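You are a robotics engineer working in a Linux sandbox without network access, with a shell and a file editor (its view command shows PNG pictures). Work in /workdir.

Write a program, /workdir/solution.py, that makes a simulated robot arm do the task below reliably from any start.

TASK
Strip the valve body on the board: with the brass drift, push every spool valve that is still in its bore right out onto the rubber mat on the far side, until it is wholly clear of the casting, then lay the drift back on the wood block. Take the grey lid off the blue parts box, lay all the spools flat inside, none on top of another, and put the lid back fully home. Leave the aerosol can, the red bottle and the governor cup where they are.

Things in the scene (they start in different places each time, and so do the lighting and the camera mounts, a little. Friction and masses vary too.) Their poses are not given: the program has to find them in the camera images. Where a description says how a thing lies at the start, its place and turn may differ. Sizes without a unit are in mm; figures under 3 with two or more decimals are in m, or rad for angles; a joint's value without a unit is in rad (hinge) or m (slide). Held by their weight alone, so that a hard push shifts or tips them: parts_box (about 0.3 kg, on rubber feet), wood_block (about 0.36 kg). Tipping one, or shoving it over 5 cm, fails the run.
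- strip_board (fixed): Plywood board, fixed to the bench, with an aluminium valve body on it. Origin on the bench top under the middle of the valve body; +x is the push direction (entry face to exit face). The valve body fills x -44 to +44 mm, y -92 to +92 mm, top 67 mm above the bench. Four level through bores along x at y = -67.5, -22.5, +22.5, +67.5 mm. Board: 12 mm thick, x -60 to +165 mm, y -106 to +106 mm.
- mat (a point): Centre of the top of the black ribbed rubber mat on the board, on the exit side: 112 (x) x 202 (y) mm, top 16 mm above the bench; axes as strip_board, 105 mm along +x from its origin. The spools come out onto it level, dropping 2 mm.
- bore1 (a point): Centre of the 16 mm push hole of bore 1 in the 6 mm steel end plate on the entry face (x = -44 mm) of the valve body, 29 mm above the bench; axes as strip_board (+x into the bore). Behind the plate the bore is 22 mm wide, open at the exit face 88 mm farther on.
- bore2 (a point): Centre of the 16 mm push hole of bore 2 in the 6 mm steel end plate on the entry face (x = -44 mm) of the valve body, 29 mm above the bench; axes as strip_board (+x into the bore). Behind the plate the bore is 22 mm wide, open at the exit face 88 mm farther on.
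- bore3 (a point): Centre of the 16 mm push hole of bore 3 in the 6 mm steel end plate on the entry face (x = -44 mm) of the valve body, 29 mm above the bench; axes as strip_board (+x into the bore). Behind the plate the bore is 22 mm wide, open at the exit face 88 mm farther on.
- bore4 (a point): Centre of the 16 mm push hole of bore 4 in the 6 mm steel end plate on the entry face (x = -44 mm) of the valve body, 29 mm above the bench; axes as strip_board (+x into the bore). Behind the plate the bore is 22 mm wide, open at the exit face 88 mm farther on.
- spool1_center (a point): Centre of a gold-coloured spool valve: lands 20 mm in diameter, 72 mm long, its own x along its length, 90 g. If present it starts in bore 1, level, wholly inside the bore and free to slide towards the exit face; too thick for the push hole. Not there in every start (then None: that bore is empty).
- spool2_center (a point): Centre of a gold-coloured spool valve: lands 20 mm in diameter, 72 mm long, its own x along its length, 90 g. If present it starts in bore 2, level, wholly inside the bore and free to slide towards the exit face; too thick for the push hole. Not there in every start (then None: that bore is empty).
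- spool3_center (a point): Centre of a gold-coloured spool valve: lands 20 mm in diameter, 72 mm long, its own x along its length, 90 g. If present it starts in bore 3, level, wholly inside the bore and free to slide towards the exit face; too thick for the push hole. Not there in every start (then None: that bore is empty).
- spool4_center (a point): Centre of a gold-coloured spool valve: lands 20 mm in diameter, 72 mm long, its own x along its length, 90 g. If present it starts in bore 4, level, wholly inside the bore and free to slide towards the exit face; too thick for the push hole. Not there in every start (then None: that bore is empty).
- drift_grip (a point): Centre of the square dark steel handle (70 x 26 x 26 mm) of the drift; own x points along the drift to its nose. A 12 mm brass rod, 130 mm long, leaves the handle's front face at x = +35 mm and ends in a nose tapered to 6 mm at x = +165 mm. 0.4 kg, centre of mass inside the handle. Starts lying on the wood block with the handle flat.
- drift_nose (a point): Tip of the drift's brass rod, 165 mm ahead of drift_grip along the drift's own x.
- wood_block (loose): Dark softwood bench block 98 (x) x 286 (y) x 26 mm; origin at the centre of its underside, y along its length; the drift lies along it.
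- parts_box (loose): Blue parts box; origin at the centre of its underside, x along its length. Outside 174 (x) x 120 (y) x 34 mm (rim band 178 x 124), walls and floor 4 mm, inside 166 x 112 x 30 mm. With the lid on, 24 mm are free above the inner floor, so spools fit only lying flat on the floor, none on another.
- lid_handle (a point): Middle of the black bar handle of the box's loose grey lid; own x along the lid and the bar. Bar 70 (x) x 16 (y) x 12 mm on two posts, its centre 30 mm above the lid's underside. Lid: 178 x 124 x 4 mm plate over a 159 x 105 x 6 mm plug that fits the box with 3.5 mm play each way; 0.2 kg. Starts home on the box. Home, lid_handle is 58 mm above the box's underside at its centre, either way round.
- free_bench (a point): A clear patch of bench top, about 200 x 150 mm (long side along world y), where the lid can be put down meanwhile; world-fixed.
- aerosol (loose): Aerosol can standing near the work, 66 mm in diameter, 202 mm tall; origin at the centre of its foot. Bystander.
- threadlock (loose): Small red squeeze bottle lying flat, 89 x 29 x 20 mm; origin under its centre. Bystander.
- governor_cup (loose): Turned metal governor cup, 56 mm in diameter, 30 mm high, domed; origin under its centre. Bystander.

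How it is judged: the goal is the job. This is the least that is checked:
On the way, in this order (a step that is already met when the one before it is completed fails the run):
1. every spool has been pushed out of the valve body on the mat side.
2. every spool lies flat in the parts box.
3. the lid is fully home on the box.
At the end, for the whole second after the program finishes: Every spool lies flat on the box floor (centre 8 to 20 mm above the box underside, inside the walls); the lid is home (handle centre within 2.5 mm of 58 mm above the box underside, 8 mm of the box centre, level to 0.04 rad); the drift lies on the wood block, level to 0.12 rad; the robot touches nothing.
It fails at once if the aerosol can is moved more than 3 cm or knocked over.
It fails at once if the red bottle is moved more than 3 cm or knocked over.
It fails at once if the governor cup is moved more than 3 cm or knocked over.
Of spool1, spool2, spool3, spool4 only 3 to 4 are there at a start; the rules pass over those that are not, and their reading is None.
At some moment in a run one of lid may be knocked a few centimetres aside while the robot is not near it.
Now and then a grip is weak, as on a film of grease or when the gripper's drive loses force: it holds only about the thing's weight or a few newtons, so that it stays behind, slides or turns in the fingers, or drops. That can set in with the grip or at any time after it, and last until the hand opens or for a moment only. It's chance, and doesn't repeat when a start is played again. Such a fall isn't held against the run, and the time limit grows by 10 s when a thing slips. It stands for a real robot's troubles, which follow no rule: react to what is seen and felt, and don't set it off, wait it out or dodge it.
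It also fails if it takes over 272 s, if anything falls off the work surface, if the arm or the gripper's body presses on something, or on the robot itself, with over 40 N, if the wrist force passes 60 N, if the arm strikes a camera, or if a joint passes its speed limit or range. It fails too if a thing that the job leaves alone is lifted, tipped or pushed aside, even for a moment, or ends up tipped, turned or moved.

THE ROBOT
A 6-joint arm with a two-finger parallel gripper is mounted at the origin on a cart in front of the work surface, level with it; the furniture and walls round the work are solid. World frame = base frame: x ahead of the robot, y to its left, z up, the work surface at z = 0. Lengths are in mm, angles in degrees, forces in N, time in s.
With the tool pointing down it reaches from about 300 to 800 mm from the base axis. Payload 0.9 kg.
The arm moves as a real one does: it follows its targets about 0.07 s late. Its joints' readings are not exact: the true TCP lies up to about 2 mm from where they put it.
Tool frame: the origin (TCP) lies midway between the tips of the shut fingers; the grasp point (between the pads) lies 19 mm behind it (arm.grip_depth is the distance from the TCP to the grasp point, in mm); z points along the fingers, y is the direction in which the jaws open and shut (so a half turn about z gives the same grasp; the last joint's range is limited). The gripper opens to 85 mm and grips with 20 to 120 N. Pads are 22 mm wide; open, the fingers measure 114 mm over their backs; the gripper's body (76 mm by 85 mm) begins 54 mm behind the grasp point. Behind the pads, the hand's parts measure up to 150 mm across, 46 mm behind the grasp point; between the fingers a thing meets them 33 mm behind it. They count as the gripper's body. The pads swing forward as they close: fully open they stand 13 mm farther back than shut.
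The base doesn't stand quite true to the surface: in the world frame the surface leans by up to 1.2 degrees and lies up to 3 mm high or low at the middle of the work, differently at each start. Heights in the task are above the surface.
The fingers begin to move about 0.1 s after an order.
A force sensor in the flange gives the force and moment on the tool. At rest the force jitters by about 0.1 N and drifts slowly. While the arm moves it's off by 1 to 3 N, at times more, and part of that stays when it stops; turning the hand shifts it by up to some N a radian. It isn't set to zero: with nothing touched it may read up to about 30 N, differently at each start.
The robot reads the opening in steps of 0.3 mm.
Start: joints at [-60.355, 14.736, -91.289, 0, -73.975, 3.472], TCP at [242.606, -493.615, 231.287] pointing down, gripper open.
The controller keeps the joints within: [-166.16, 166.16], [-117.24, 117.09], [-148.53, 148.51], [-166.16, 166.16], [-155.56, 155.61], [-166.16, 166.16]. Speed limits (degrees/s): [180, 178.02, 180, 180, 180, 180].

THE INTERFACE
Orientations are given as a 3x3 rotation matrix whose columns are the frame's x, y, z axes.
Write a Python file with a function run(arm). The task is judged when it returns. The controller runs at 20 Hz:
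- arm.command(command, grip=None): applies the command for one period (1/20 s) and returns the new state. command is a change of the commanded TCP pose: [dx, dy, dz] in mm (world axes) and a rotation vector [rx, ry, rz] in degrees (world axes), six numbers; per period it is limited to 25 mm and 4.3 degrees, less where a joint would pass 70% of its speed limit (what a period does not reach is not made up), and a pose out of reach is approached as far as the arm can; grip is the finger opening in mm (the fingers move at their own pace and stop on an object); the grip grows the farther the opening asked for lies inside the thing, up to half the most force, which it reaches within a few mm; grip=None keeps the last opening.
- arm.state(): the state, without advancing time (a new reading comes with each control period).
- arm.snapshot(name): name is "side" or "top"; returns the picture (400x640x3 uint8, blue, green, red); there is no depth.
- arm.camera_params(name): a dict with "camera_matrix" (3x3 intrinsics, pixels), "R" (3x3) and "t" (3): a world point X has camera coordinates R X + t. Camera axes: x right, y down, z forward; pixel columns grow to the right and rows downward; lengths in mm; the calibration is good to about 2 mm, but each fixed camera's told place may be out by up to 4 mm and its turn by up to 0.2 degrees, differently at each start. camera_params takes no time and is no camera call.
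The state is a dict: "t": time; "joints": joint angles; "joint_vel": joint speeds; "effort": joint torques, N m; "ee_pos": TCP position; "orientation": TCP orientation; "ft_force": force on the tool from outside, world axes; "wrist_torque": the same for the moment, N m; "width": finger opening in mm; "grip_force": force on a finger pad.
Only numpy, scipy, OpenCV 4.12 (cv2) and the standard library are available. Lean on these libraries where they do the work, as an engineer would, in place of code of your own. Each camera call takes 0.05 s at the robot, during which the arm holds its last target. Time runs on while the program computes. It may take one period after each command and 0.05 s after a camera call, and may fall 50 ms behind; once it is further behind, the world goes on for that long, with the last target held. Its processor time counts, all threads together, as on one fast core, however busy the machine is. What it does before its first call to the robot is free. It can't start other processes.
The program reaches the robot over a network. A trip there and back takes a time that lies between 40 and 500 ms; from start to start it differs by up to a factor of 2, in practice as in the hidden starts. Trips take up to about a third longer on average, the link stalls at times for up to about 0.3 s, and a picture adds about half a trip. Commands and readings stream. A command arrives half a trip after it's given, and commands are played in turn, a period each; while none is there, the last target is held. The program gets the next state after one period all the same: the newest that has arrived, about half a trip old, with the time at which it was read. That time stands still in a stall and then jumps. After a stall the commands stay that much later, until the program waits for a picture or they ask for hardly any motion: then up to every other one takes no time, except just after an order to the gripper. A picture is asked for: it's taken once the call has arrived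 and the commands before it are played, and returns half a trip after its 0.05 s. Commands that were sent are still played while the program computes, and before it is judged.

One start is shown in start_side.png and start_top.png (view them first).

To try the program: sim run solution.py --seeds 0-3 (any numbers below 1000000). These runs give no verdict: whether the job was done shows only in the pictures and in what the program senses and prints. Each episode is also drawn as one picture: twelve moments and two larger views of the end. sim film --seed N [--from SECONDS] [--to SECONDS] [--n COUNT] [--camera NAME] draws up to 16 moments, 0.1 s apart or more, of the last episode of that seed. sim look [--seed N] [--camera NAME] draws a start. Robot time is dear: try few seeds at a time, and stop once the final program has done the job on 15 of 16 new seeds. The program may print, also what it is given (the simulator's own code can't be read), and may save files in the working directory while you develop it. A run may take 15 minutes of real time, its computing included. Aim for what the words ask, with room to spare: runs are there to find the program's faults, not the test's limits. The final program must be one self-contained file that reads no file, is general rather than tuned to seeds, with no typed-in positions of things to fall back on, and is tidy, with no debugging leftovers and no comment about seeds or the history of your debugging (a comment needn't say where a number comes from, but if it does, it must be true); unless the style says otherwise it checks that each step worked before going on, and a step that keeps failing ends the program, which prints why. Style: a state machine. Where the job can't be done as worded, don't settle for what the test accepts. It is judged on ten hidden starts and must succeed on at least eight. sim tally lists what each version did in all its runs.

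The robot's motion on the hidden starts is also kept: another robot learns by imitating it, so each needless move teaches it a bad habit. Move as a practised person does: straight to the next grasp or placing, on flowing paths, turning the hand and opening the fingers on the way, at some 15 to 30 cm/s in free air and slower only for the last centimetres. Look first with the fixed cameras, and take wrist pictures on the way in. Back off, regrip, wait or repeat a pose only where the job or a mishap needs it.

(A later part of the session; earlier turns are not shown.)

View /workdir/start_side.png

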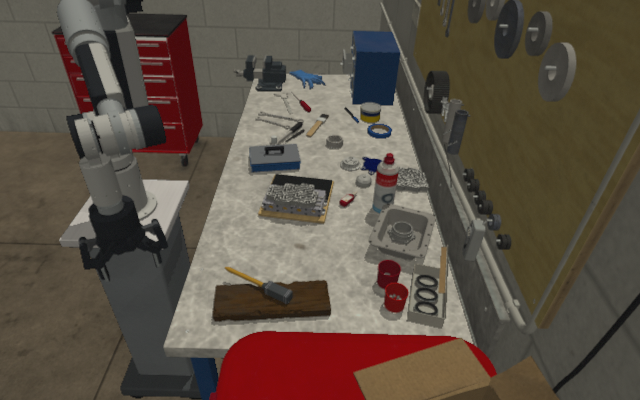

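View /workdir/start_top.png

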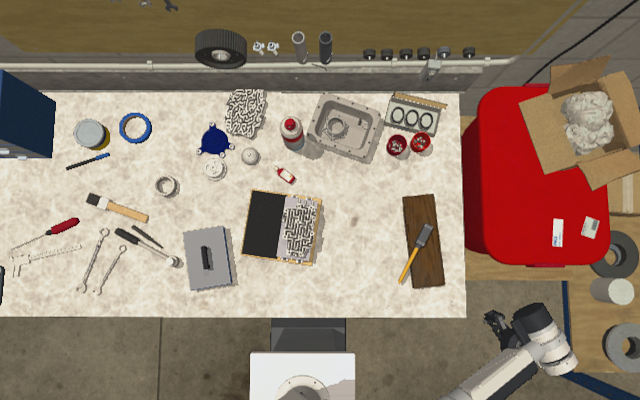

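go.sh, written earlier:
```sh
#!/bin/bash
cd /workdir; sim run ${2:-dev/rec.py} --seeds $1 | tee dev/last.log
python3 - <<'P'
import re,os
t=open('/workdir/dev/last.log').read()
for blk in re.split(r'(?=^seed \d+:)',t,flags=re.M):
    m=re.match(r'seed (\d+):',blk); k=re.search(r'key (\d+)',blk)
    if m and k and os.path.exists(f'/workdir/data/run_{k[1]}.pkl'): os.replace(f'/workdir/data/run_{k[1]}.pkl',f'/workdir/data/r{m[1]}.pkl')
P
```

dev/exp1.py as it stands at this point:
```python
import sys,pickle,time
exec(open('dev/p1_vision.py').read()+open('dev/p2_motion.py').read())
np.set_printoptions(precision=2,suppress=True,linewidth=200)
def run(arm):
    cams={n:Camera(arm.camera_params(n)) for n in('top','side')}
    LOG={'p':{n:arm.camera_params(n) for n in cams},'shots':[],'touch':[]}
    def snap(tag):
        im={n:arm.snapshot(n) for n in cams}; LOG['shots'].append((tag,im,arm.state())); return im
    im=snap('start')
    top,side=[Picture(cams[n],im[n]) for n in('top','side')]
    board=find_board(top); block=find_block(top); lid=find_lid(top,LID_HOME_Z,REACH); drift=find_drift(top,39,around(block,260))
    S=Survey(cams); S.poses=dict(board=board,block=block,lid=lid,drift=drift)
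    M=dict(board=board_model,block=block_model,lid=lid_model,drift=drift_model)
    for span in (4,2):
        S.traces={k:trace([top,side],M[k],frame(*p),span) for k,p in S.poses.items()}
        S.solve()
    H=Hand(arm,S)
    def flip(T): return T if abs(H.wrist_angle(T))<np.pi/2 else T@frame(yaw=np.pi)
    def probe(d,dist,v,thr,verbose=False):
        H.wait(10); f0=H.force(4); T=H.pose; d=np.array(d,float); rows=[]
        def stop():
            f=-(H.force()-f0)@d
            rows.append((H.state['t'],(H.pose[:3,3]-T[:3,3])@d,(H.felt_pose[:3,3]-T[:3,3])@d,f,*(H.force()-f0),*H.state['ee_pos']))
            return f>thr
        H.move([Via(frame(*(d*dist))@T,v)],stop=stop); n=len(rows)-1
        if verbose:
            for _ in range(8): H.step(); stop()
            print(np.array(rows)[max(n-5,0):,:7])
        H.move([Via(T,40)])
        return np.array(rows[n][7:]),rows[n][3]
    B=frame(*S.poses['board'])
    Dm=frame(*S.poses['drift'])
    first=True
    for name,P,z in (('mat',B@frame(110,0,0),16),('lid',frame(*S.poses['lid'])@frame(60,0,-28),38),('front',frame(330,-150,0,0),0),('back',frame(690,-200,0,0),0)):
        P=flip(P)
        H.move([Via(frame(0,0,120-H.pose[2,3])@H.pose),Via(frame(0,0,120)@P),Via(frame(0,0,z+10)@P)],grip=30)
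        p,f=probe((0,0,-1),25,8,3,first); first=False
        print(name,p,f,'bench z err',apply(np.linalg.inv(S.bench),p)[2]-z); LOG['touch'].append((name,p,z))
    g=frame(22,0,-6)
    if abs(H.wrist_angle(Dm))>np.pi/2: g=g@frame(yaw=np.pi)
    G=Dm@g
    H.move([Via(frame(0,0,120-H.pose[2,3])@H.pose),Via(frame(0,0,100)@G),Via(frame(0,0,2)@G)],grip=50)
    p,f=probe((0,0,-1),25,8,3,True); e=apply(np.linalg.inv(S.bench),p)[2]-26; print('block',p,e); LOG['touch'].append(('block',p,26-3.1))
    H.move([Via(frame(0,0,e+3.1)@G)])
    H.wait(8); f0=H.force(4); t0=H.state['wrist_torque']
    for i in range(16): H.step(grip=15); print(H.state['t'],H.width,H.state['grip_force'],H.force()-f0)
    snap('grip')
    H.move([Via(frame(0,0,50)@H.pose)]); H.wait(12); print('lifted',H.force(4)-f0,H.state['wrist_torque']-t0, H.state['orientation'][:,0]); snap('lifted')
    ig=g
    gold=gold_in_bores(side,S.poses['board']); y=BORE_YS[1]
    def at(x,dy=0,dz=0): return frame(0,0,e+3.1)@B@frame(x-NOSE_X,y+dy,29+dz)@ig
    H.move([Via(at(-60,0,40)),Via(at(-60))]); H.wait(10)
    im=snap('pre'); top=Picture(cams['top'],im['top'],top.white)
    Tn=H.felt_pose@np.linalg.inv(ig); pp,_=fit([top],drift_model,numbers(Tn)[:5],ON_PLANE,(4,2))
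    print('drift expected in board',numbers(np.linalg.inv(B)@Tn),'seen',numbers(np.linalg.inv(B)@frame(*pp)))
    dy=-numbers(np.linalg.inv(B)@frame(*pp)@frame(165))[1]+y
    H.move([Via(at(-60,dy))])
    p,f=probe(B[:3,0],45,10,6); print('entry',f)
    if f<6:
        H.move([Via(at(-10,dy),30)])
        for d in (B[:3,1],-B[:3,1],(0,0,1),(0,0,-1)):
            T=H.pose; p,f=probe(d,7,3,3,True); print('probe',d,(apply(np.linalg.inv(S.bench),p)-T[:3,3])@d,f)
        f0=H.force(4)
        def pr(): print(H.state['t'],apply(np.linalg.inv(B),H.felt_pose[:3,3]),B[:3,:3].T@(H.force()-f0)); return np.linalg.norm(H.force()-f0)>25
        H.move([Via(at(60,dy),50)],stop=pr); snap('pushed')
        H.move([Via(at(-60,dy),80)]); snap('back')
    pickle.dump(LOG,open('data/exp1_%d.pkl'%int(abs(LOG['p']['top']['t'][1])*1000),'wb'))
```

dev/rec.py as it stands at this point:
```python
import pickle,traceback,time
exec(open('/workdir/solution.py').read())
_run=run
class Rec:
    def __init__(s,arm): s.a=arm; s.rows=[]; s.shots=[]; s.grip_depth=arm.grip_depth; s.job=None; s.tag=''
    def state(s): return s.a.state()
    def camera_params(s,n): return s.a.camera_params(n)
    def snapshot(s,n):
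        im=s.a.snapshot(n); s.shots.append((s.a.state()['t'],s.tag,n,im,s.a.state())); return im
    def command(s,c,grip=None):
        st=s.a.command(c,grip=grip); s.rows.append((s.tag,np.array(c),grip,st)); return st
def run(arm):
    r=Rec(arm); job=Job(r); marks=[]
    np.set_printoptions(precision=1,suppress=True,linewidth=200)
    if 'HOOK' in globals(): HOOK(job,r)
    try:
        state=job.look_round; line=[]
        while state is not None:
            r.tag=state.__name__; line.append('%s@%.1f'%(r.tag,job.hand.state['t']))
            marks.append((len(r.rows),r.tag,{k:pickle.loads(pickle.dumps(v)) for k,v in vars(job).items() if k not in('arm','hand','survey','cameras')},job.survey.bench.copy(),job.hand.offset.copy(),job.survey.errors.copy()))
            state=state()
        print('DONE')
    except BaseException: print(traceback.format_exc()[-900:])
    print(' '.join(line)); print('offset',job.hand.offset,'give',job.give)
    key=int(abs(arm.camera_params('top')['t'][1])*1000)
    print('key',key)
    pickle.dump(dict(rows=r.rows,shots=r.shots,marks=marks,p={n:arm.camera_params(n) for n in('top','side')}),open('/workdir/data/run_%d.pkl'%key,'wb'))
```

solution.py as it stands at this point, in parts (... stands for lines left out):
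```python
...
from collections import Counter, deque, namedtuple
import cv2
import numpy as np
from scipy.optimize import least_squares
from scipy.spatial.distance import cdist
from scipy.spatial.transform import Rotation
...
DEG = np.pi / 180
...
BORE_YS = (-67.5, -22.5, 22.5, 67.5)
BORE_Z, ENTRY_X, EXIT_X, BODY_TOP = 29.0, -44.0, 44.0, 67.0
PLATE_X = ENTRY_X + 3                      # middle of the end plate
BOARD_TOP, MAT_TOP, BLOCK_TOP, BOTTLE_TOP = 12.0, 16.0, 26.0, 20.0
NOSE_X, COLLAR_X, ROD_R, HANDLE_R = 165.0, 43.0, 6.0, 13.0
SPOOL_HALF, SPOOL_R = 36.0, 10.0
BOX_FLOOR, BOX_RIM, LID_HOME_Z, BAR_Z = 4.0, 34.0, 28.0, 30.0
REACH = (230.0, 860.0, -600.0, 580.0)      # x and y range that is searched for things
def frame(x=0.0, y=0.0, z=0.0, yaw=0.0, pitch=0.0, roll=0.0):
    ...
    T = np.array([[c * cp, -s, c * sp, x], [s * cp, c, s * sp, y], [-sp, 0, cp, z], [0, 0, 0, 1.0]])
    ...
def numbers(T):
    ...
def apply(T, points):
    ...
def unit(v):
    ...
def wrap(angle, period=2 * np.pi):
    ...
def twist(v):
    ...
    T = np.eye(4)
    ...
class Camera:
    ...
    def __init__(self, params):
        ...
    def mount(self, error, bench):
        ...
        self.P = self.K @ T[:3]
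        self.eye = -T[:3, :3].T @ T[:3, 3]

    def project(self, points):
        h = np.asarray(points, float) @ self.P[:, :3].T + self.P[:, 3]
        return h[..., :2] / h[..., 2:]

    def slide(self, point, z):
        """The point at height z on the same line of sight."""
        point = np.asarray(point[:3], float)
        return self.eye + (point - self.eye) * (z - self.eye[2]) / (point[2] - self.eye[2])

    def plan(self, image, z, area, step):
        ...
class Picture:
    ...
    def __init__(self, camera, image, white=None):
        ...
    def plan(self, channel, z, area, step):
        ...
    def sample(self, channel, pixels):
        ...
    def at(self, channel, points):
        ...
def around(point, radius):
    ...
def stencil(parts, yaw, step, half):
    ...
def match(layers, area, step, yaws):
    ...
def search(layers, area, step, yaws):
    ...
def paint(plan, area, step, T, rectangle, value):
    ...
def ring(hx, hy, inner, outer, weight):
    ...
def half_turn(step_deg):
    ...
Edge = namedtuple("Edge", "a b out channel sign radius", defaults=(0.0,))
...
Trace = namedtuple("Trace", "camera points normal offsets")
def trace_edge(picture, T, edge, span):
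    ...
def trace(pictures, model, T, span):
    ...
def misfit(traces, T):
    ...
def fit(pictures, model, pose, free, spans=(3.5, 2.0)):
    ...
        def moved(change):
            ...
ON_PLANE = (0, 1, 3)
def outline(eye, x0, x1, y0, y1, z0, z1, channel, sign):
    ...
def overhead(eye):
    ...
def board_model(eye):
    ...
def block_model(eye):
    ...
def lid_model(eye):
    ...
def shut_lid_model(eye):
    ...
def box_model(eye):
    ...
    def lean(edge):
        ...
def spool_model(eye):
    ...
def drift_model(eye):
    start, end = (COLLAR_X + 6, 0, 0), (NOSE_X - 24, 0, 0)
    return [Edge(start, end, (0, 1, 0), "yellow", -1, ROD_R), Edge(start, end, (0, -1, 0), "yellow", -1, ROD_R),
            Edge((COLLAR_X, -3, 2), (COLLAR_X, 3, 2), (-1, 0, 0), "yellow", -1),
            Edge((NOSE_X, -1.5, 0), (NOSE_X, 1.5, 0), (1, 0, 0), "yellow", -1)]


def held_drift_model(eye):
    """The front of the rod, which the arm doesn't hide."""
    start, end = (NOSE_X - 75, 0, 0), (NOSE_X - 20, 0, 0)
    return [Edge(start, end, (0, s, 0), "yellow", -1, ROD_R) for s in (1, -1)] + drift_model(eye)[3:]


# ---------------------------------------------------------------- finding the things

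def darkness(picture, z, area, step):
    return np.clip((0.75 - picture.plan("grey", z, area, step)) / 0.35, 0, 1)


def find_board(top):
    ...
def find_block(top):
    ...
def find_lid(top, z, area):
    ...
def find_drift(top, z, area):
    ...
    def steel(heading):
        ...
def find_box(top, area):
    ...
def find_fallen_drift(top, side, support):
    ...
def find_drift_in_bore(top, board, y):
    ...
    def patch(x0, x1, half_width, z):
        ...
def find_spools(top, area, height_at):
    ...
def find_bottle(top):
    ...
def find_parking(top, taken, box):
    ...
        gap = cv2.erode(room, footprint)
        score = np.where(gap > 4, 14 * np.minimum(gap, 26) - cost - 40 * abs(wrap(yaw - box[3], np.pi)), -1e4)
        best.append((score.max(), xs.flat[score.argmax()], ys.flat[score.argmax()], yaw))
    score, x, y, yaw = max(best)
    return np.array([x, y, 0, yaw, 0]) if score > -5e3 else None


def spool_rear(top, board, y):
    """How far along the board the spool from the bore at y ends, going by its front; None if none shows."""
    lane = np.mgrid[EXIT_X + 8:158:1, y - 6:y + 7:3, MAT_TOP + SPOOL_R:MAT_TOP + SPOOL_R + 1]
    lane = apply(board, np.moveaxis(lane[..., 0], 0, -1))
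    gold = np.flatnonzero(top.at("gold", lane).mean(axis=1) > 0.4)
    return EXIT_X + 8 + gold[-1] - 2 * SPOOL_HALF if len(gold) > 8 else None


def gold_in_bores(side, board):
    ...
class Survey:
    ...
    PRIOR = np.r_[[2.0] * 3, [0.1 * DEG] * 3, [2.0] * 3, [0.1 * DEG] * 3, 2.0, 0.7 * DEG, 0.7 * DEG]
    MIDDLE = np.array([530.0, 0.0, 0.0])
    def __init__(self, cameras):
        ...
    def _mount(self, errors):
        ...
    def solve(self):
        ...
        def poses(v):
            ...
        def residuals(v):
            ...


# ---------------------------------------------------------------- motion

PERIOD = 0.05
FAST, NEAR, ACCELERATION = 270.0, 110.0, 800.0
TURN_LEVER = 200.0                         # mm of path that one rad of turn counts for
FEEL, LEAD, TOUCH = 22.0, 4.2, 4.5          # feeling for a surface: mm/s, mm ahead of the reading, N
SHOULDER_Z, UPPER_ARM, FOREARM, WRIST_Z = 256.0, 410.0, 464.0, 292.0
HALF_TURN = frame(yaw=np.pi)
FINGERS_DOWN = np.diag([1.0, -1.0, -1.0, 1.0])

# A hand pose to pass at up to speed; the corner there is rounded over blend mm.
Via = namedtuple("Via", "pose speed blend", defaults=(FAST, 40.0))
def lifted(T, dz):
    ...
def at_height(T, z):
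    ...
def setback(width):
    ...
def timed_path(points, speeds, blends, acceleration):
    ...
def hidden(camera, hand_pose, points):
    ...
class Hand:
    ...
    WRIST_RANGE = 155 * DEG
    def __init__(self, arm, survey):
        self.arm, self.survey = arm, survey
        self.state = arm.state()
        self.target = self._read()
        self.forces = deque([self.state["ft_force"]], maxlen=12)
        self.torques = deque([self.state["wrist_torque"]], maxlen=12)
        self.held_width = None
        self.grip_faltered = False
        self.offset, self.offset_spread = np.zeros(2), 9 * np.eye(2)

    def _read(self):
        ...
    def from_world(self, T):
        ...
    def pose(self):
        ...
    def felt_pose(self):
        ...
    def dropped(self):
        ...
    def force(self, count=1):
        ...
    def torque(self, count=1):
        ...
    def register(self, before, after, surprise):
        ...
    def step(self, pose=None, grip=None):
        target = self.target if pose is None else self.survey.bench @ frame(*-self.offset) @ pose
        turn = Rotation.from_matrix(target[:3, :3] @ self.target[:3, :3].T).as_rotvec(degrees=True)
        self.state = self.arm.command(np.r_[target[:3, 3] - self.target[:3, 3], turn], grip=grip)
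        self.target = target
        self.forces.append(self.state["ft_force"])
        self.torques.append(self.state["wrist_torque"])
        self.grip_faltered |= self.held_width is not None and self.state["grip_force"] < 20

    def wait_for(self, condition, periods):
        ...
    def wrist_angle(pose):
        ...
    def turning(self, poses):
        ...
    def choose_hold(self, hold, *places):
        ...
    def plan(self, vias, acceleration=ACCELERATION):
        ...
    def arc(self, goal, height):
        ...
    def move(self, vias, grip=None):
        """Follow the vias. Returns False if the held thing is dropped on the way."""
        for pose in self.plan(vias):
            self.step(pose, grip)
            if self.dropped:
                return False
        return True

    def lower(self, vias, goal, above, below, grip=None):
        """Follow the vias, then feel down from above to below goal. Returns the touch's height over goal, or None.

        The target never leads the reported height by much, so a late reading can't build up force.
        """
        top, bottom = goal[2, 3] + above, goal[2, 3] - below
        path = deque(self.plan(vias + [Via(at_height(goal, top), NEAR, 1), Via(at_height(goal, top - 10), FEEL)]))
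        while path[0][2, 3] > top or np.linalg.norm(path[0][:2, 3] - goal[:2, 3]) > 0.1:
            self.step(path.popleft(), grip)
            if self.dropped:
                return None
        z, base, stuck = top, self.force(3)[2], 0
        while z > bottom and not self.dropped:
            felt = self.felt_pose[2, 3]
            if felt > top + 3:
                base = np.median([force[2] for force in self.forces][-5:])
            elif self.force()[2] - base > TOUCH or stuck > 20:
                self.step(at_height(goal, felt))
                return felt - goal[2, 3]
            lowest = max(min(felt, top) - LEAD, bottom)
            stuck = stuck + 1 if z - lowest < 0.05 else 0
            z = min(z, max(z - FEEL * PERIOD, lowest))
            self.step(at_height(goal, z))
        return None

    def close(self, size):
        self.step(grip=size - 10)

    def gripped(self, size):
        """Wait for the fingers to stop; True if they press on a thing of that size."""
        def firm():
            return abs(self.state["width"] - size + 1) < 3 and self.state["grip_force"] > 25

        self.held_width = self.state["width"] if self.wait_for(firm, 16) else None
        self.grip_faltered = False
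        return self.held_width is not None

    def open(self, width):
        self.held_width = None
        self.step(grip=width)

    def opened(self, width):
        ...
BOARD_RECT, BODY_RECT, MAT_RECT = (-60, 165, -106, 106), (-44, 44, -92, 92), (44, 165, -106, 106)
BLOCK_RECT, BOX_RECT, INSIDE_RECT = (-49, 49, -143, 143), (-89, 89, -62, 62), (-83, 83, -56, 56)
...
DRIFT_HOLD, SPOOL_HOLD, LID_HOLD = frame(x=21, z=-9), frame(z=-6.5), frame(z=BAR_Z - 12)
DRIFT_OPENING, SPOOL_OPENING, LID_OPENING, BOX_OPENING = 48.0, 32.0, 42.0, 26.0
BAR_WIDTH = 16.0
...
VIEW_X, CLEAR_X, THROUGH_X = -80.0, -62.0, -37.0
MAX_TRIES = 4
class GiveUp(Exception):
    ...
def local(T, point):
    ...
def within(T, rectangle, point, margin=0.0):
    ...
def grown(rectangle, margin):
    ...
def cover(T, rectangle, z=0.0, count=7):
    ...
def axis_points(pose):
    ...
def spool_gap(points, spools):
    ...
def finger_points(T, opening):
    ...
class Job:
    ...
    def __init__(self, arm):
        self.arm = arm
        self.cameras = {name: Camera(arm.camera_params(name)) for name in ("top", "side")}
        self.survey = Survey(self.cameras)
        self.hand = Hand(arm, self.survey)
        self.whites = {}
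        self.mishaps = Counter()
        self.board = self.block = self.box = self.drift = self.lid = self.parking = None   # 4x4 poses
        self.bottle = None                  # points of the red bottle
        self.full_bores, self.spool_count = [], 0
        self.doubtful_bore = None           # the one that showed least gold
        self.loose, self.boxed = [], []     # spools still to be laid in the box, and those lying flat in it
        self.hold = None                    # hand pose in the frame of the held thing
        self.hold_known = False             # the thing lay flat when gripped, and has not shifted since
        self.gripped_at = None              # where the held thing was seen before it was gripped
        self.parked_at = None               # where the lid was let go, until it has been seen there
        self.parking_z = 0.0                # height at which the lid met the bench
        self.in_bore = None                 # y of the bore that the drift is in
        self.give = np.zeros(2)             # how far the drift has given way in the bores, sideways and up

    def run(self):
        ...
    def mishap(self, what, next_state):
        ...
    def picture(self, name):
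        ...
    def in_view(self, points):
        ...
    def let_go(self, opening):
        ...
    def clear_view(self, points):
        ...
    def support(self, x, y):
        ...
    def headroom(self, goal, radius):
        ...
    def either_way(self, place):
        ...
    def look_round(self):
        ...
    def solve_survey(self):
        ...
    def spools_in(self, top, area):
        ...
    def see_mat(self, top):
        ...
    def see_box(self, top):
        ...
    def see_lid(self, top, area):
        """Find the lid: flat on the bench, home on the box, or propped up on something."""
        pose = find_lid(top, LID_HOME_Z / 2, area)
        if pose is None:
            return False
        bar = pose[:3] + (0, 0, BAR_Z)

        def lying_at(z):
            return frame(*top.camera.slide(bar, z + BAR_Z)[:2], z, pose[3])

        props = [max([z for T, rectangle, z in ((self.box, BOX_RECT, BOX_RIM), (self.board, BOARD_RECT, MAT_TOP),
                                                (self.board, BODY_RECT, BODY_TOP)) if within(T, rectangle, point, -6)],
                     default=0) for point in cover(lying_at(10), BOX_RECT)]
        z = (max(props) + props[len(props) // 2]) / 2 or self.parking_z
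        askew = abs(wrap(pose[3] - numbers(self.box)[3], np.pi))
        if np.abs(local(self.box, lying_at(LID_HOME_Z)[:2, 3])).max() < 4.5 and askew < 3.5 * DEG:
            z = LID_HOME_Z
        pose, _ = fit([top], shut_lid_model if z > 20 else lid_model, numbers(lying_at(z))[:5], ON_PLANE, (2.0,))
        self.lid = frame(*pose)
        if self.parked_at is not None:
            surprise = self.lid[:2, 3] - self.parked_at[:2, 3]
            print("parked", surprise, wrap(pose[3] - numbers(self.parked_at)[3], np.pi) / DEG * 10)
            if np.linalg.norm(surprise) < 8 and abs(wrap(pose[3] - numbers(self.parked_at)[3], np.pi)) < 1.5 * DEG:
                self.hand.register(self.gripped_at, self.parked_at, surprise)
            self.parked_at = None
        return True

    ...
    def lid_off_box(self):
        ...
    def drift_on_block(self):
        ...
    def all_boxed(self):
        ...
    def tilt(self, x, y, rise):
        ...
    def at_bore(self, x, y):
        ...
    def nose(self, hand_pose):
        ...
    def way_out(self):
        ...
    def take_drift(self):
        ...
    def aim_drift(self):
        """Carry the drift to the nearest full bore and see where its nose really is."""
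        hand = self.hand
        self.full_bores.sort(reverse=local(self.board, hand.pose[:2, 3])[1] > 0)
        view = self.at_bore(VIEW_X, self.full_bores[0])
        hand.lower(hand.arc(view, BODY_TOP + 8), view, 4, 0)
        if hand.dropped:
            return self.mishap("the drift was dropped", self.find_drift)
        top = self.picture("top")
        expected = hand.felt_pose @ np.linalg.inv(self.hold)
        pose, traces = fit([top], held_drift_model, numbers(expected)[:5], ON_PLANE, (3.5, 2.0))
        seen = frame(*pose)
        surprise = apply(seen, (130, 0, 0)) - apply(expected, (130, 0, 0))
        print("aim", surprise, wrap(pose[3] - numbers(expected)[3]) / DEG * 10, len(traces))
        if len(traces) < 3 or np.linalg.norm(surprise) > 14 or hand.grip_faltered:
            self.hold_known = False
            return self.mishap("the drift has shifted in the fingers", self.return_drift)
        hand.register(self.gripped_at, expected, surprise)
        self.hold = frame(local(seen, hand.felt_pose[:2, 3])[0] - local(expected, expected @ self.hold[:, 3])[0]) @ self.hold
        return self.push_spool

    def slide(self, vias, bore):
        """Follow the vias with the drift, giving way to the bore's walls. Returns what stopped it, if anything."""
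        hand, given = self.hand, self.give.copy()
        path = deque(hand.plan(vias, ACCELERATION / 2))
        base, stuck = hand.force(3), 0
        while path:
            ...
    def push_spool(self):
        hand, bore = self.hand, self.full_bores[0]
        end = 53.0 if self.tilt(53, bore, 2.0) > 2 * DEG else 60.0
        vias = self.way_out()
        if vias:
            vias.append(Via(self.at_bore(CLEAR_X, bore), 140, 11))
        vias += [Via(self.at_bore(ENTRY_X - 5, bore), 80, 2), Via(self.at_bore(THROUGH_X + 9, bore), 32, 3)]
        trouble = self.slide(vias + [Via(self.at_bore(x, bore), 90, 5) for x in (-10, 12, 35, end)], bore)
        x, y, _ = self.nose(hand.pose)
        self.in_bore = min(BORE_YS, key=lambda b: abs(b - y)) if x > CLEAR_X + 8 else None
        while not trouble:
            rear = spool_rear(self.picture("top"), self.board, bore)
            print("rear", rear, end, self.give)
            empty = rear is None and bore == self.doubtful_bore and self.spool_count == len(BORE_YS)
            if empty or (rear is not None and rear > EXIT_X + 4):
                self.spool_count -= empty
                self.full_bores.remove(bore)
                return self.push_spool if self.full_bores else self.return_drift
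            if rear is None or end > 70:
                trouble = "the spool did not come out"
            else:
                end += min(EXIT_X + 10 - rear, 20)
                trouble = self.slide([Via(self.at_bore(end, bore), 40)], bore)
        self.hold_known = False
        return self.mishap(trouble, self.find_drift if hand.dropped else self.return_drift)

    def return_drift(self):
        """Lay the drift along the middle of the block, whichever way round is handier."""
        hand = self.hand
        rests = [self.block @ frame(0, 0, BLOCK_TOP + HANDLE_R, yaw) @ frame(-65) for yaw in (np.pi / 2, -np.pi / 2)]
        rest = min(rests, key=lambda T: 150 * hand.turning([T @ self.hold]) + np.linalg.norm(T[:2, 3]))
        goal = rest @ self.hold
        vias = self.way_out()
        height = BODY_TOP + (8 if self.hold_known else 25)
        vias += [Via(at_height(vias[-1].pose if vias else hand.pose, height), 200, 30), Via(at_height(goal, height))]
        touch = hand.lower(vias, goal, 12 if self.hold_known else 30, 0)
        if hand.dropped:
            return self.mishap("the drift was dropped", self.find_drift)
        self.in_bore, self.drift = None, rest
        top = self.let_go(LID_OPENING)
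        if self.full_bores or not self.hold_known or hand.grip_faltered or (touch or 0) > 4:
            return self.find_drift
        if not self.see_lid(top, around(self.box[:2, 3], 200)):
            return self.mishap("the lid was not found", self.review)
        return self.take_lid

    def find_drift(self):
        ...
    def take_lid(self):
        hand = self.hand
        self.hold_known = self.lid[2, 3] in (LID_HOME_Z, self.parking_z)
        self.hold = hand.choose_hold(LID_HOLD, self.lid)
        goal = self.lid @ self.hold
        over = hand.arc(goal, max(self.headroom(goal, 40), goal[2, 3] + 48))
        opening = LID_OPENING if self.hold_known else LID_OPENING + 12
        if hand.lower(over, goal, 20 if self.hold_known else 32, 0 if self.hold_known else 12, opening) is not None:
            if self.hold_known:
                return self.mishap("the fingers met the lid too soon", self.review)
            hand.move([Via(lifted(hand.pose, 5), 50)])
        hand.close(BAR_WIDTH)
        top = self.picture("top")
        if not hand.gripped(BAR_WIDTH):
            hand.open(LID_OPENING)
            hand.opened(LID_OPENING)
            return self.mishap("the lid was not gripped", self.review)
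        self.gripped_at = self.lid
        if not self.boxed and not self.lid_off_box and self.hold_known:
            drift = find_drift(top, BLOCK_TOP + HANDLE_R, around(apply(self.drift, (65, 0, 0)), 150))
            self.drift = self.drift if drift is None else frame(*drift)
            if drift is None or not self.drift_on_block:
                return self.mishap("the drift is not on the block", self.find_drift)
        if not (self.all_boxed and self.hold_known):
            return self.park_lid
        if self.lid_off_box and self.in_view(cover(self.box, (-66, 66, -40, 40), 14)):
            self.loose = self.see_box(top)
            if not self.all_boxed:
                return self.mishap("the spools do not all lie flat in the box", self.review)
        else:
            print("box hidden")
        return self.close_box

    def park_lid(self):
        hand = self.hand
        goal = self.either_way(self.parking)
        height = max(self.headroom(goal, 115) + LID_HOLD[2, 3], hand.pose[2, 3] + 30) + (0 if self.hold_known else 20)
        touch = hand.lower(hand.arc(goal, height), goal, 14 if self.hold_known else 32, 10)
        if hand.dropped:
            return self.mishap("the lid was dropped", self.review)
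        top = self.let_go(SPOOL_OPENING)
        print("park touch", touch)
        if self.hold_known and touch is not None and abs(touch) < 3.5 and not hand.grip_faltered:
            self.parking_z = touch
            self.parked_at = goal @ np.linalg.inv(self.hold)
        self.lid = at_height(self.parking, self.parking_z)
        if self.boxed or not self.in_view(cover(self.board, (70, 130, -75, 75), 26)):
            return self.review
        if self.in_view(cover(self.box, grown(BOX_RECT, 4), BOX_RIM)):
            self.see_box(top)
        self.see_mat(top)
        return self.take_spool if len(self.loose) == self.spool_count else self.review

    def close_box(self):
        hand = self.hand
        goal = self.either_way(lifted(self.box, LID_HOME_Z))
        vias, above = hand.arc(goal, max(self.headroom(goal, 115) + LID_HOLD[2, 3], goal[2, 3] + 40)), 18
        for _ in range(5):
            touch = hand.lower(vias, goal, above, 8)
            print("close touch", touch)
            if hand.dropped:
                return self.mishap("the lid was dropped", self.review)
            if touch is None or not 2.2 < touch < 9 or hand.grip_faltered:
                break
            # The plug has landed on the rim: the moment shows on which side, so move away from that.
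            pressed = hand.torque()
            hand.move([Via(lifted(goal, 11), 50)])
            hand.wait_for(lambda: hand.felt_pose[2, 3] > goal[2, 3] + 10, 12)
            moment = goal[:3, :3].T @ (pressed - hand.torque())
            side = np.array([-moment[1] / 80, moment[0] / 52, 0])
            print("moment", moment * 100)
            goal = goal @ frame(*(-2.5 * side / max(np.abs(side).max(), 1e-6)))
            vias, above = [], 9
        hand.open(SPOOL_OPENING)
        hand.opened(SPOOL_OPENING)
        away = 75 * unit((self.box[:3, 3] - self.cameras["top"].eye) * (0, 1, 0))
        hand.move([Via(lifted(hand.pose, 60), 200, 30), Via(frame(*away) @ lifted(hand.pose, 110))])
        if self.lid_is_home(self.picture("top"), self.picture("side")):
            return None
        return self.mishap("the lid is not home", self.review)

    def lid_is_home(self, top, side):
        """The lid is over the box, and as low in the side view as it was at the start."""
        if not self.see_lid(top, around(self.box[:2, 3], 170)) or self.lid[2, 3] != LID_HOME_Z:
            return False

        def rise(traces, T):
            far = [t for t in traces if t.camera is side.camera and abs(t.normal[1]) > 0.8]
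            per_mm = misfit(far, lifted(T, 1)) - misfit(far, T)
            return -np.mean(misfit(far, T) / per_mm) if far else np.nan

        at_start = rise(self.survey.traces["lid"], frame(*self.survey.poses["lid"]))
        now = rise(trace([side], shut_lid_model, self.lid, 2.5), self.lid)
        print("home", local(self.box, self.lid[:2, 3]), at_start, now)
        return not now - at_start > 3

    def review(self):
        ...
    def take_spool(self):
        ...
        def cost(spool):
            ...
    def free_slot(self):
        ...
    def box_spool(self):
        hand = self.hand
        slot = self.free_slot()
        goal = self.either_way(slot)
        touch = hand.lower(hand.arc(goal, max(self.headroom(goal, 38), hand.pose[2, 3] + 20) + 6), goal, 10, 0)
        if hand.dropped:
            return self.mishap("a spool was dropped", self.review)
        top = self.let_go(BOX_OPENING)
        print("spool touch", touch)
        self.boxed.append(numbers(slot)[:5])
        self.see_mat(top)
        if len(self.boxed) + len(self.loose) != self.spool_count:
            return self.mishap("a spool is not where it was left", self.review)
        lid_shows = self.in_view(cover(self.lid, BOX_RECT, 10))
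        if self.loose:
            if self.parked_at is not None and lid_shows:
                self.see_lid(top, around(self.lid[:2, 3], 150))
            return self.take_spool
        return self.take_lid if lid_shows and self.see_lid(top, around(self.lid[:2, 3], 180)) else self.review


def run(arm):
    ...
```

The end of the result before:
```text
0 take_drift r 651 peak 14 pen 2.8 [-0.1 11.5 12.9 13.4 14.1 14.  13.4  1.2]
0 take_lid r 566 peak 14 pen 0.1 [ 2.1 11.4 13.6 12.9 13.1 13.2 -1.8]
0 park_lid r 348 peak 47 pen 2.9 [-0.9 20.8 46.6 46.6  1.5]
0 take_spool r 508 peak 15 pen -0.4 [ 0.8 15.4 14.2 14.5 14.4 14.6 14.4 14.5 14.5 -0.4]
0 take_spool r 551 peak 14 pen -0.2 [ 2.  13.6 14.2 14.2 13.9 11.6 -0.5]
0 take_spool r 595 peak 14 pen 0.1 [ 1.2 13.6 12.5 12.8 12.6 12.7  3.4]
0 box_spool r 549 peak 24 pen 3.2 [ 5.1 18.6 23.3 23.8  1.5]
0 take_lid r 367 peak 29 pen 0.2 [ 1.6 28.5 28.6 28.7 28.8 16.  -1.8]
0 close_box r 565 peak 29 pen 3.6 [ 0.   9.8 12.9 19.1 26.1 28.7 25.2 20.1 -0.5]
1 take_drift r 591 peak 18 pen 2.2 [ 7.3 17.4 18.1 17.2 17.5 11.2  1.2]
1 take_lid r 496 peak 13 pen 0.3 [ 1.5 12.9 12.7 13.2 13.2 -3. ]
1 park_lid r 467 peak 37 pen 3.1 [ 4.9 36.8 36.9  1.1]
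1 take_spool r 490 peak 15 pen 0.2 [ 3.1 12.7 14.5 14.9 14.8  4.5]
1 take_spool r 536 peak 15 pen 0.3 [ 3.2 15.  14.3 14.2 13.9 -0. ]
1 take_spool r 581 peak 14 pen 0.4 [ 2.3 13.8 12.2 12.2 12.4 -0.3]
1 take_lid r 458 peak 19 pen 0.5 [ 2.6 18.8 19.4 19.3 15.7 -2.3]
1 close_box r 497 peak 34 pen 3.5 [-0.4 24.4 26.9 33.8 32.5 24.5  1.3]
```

```bash
cd /workdir; python3 - <<'E'
def sub(s,a,b,new):
    i=s.index(a); j=s.index(b,i); return s[:i]+new+s[j:]
def rep(s,a,b):
    assert a in s,a
    return s.replace(a,b)
s=open('dev/p1_vision.py').read()
s=sub(s,'def held_drift_model','# ---------------------------------------------------------------- finding','')
s=rep(s,'def spool_rear','''def nose_error(top, drift):
    """How far the nose of the drift is from where the pose drift puts it, in that frame; None if it is not there."""
    xs, ys = np.arange(NOSE_X - 46, NOSE_X + 15, 0.5), np.arange(-20, 20.1, 0.5)
    grid = apply(drift, np.stack(np.meshgrid(xs, ys, [0.0], indexing="ij"), axis=-1)[:, :, 0])
    count, labels, stats, _ = cv2.connectedComponentsWithStats((top.at("gold", grid) > 0.5).astype(np.uint8))
    if count < 2:
        return None
    rod = labels == 1 + stats[1:, cv2.CC_STAT_AREA].argmax()
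    widths = rod.sum(axis=1) * 0.5
    whole = (widths > 7) & (widths < 17)
    if whole.sum() < 16 or widths[-1]:
        return None
    # The thin tip fades out just short of its true end.
    return np.array([xs[widths > 0][-1] + 1 - NOSE_X, np.median((rod[whole] @ ys) / rod[whole].sum(axis=1)), 0])


def lid_is_at(side, lid):
    """The lid's bar shows dark from end to end where the pose lid puts it."""
    bar = side.at("grey", apply(lid, [(x, 0, BAR_Z + 2) for x in range(-26, 27, 4)]))
    plate = side.at("grey", apply(lid, [(x, y, 10) for x in (-70, 70) for y in (-45, 0, 45)]))
    return (bar < 0.75 * np.median(plate)).all()


def spool_rear''')
open('dev/p1_vision.py','w').write(s)

s=open('dev/p2_motion.py').read()
s=sub(s,"FEEL, LEAD, TOUCH","\n","TOUCH_FORCE, PRESS_LIMIT = 4.5, 42.0")
s=sub(s,'    def lower(','    def close(','''    def lower(self, vias, goal, above, below, grip=None):
        """Follow the vias, then feel down from above to below goal. Returns the touch's height over goal, or None.

        Readings come late, so the target leads the reported height by no more than the arm's
        stiffness, which grows towards the base, turns into a safe force.
        """
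        stiffness = 10 * (500 / np.hypot(*goal[:2, 3])) ** 1.5
        lead = min(PRESS_LIMIT / stiffness, 5.5)
        speed = lead / 0.36
        top, bottom = goal[2, 3] + above, goal[2, 3] - below
        for pose in self.plan(vias + [Via(at_height(goal, top), NEAR, 1), Via(at_height(goal, top - 5), speed)]):
            self.step(pose, grip)
            if self.dropped:
                return None
            # A thing that has slid in the fingers hangs lower.
            if pose[2, 3] < top + 1 + 10 * self.grip_changed and np.linalg.norm(pose[:2, 3] - goal[:2, 3]) < 0.3:
                break
        top = z = self.pose[2, 3]
        base, stuck = self.force(3)[2], 0
        while not self.dropped:
            felt = self.felt_pose[2, 3]
            if felt > top + 3:
                base = np.median([force[2] for force in self.forces][-5:])
            elif self.force()[2] - base > TOUCH_FORCE or stuck > 25:
                self.step(at_height(goal, felt))
                return felt - goal[2, 3]
            if z <= bottom and (felt < bottom + 2 or not below):
                break
            descent = np.clip((lead - (min(felt, top) - z)) / 0.1, 0, speed) * PERIOD
            stuck = stuck + 1 if descent < 0.02 or z <= bottom else 0
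            z = max(z - descent, bottom)
            self.step(at_height(goal, z))
        return None

''')
s=rep(s,"        self.held_width = None\n        self.grip_faltered = False\n","        self.held_width = self.held_force = None\n        self.grip_changed = self.grip_faltered = False\n")
s=rep(s,'''        self.grip_faltered |= self.held_width is not None and self.state["grip_force"] < 20
''','''        if self.held_width is not None:
            self.grip_changed |= self.state["grip_force"] < self.held_force - 6
            self.grip_faltered |= self.state["grip_force"] < 20
''')
s=rep(s,"        self.grip_faltered = False\n        return self.held","        self.held_force = self.state[\"grip_force\"]\n        self.grip_changed = self.grip_faltered = False\n        return self.held")
s=rep(s,"        self.held_width = None\n        self.step(grip=width)","        self.held_width, self.grip_changed = None, False\n        self.step(grip=width)")
open('dev/p2_motion.py','w').write(s)

s=open('dev/p3_job.py').read()
s=sub(s,"        view = self.at_bore(VIEW_X","    def slide(",'''        view = self.board @ frame(VIEW_X - NOSE_X, self.full_bores[0], BLOCK_TOP + HANDLE_R + 10) @ self.hold
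        if not hand.move(hand.arc(view, BODY_TOP + 8) + [Via(view, NEAR)]):
            return self.mishap("the drift was dropped", self.find_drift)
        hand.step()
        top = self.picture("top")
        expected = hand.pose @ np.linalg.inv(self.hold)
        error = nose_error(top, expected)
        print("aim", error, (np.linalg.inv(hand.pose) @ hand.felt_pose)[:3, 3])
        if error is None or hand.grip_faltered:
            self.hold_known = False
            return self.mishap("the drift has shifted in the fingers", self.return_drift)
        offset = hand.offset
        hand.register(self.gripped_at, expected, expected[:3, :3] @ error)
        self.hold = frame((hand.offset - offset) @ expected[:2, 0] - error[0]) @ self.hold
        return self.push_spool

''')
s=rep(s,'''        if vias:
            vias.append(Via(self.at_bore(CLEAR_X, bore), 140, 11))
''','''        vias.append(Via(self.at_bore(CLEAR_X, bore), 140, 11 if vias else 8))
''')
s=rep(s,"150 * hand.turning([T @ self.hold]) + np.linalg.norm(T[:2, 3]))","""np.linalg.norm(T[:2, 3]) + 150 * min(
            hand.turning([T @ self.hold, self.lid @ turn]) for turn in (np.eye(4), HALF_TURN)))""")
s=rep(s,"12 if self.hold_known else 30, 0)","8 if self.hold_known else 28, 0)")
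s=sub(s,"        over = hand.arc(goal, max(self.headroom(goal, 40)","        hand.close(BAR",'''        over = hand.arc(goal, max(self.headroom(goal, 40), goal[2, 3] + 55))
        if self.hold_known:
            # The lid can be knocked until the hand is close, so it gets a last glance from just above.
            hand.move(over + [Via(lifted(goal, 30), 200)], LID_OPENING)
            if not lid_is_at(self.picture("side"), self.lid):
                return self.mishap("the lid has moved", self.review)
            hand.move([Via(goal, NEAR)])
        elif hand.lower(over, goal, 32, 12, LID_OPENING + 12) is not None:
            hand.move([Via(lifted(hand.pose, 5), 50)])
''')
s=sub(s,"        touch = hand.lower(hand.arc(goal, height), goal, 14","        if self.boxed or",'''        touch = hand.lower(hand.arc(goal, height), goal, 6 if self.hold_known else 28, 0)
        if hand.dropped:
            return self.mishap("the lid was dropped", self.review)
        print("park touch", touch)
        self.lid = goal @ np.linalg.inv(self.hold)
        self.parked_at = self.lid if self.hold_known and not hand.grip_changed else None
        top = self.let_go(SPOOL_OPENING)
''')
s=rep(s,"        self.parking_z = 0.0                # height at which the lid met the bench\n","")
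s=rep(s," / 2 or self.parking_z"," / 2")
s=rep(s,"(LID_HOME_Z, self.parking_z)","(LID_HOME_Z, 0)")
s=rep(s,"self.lid = goal @ np.linalg.inv(self.hold)","self.lid = at_height(goal @ np.linalg.inv(self.hold), 0)")
s=rep(s,"goal[2, 3] + 40)), 18","goal[2, 3] + 40)), 10")
s=rep(s,"hand.lower(vias, goal, above, 8)","hand.lower(vias, goal, above, 0.5)")
s=rep(s,"goal, 10, 0)","goal, 8, 0)")
s=rep(s,"[:2, 3])).max() < 4.5","[:2, 3])).max() < 5.5")
s=rep(s,"at_start > 3","at_start > 2")
open('dev/p3_job.py','w').write(s)

s=open('dev/rec.py').read()
s=rep(s,"        print('DONE')","""        print('DONE'); h=job.hand; r.tag='dev'
        h.move([Via(frame(250,420,230,numbers(h.pose)[3]))]); top=job.picture('top'); job.picture('side')
        p,_=fit([top],shut_lid_model,numbers(lifted(job.box,28))[:5],ON_PLANE); print('FINAL lid',local(job.box,p),wrap(p[3]-numbers(job.box)[3])/DEG)""")
open('dev/rec.py','w').write(s)
E
cat dev/p1_vision.py dev/p2_motion.py dev/p3_job.py > solution.py; dev/go.sh 2,7 || true
```

```text
seed 2: ran (63.18 s, 1.44 s of it while the program computed)
  peaks (forces smoothed over 0.04 s; joint_speed as a share of its limit): {'wrist_N': 24.99, 'joint_speed': 0.41}
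  printed:
    aim [ 3.  -3.2  0. ] [0.2 0.7 1.4]
    rear 61.0 60.0 [ 0.  -2.4]
    rear 63.0 60.0 [ 0.  -2.4]
    rear 53.0 53.0 [ 0.  -2.4]
    rear 54.0 53.0 [ 0.  -2.4]
    park touch None
    box [ 0.3 -0.3  0. ] 0.36830303196560216
    spool touch None
    parked [-1.8  2. ] 1.3962696728983204
    spool touch None
    spool touch 8.077368165696049
    spool touch None
    box [5.7 0.5 0. ] 4.290488972234584
    close touch None
    home [-1.7 -2.1  0. ] -0.34364131475984633 -0.07322587763188232
    DONE
    FINAL lid [-1.7 -2.3  0. ] -0.08816957415355928
    look_round@0.0 take_drift@0.3 aim_drift@4.7 push_spool@7.1 push_spool@9.6 push_spool@13.3 push_spool@16.7 return_drift@20.3 take_lid@23.9 park_lid@28.6 take_spool@32.8 box_spool@34.6 take_spool@37.1 box_spool@39.4 take_spool@42.0 box_spool@44.0 take_spool@47.1 box_spool@49.2 take_lid@51.7 close_box@54.6
    offset [1.6 1.3] give [ 0.  -2.4]
    key 590083
seed 7: ran (82.08 s, 1.77 s of it while the program computed)
  peaks (forces smoothed over 0.04 s; joint_speed as a share of its limit): {'wrist_N': 27.71, 'joint_speed': 0.43}
  printed:
    aim [-3.  -1.2  0. ] [1.  0.5 1.9]
    rear 63.0 60.0 [0. 0.]
    13.0 s: the drift was blocked
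    aim [8.  3.2 0. ] [-0.   0.5  1.1]
    rear 53.0 53.0 [ 0.  -0.2]
    rear 52.0 53.0 [ 0.  -0.4]
    42.9 s: the lid was dropped
    park touch None
    box [4.6 0.  0. ] 0.8775532135713613
    spool touch None
    spool touch None
    spool touch None
    box [-0. -0.  0.] -0.024105843001460157
    close touch None
    home [-1.3 -1.4  0. ] 0.13842365803090328 0.38118035631609626
    DONE
    FINAL lid [-0.8 -1.4  0. ] 0.4588026831201886
    look_round@0.0 take_drift@0.3 aim_drift@4.6 push_spool@7.0 push_spool@9.5 return_drift@13.0 find_drift@18.2 take_drift@20.3 aim_drift@23.6 push_spool@25.7 push_spool@28.1 return_drift@31.4 take_lid@35.0 park_lid@42.4 review@42.9 take_lid@45.3 park_lid@50.2 take_spool@57.2 box_spool@59.9 take_spool@62.5 box_spool@64.3 take_spool@66.5 box_spool@68.5 take_lid@70.9 close_box@74.2
    offset [-1.9 -0.1] give [ 0.  -0.4]
    key 583765
seed 2 drawn, picture: /workdir/pics/film_27_2.png
seed 7 drawn, picture: /workdir/pics/film_27_7.png
2 run
```

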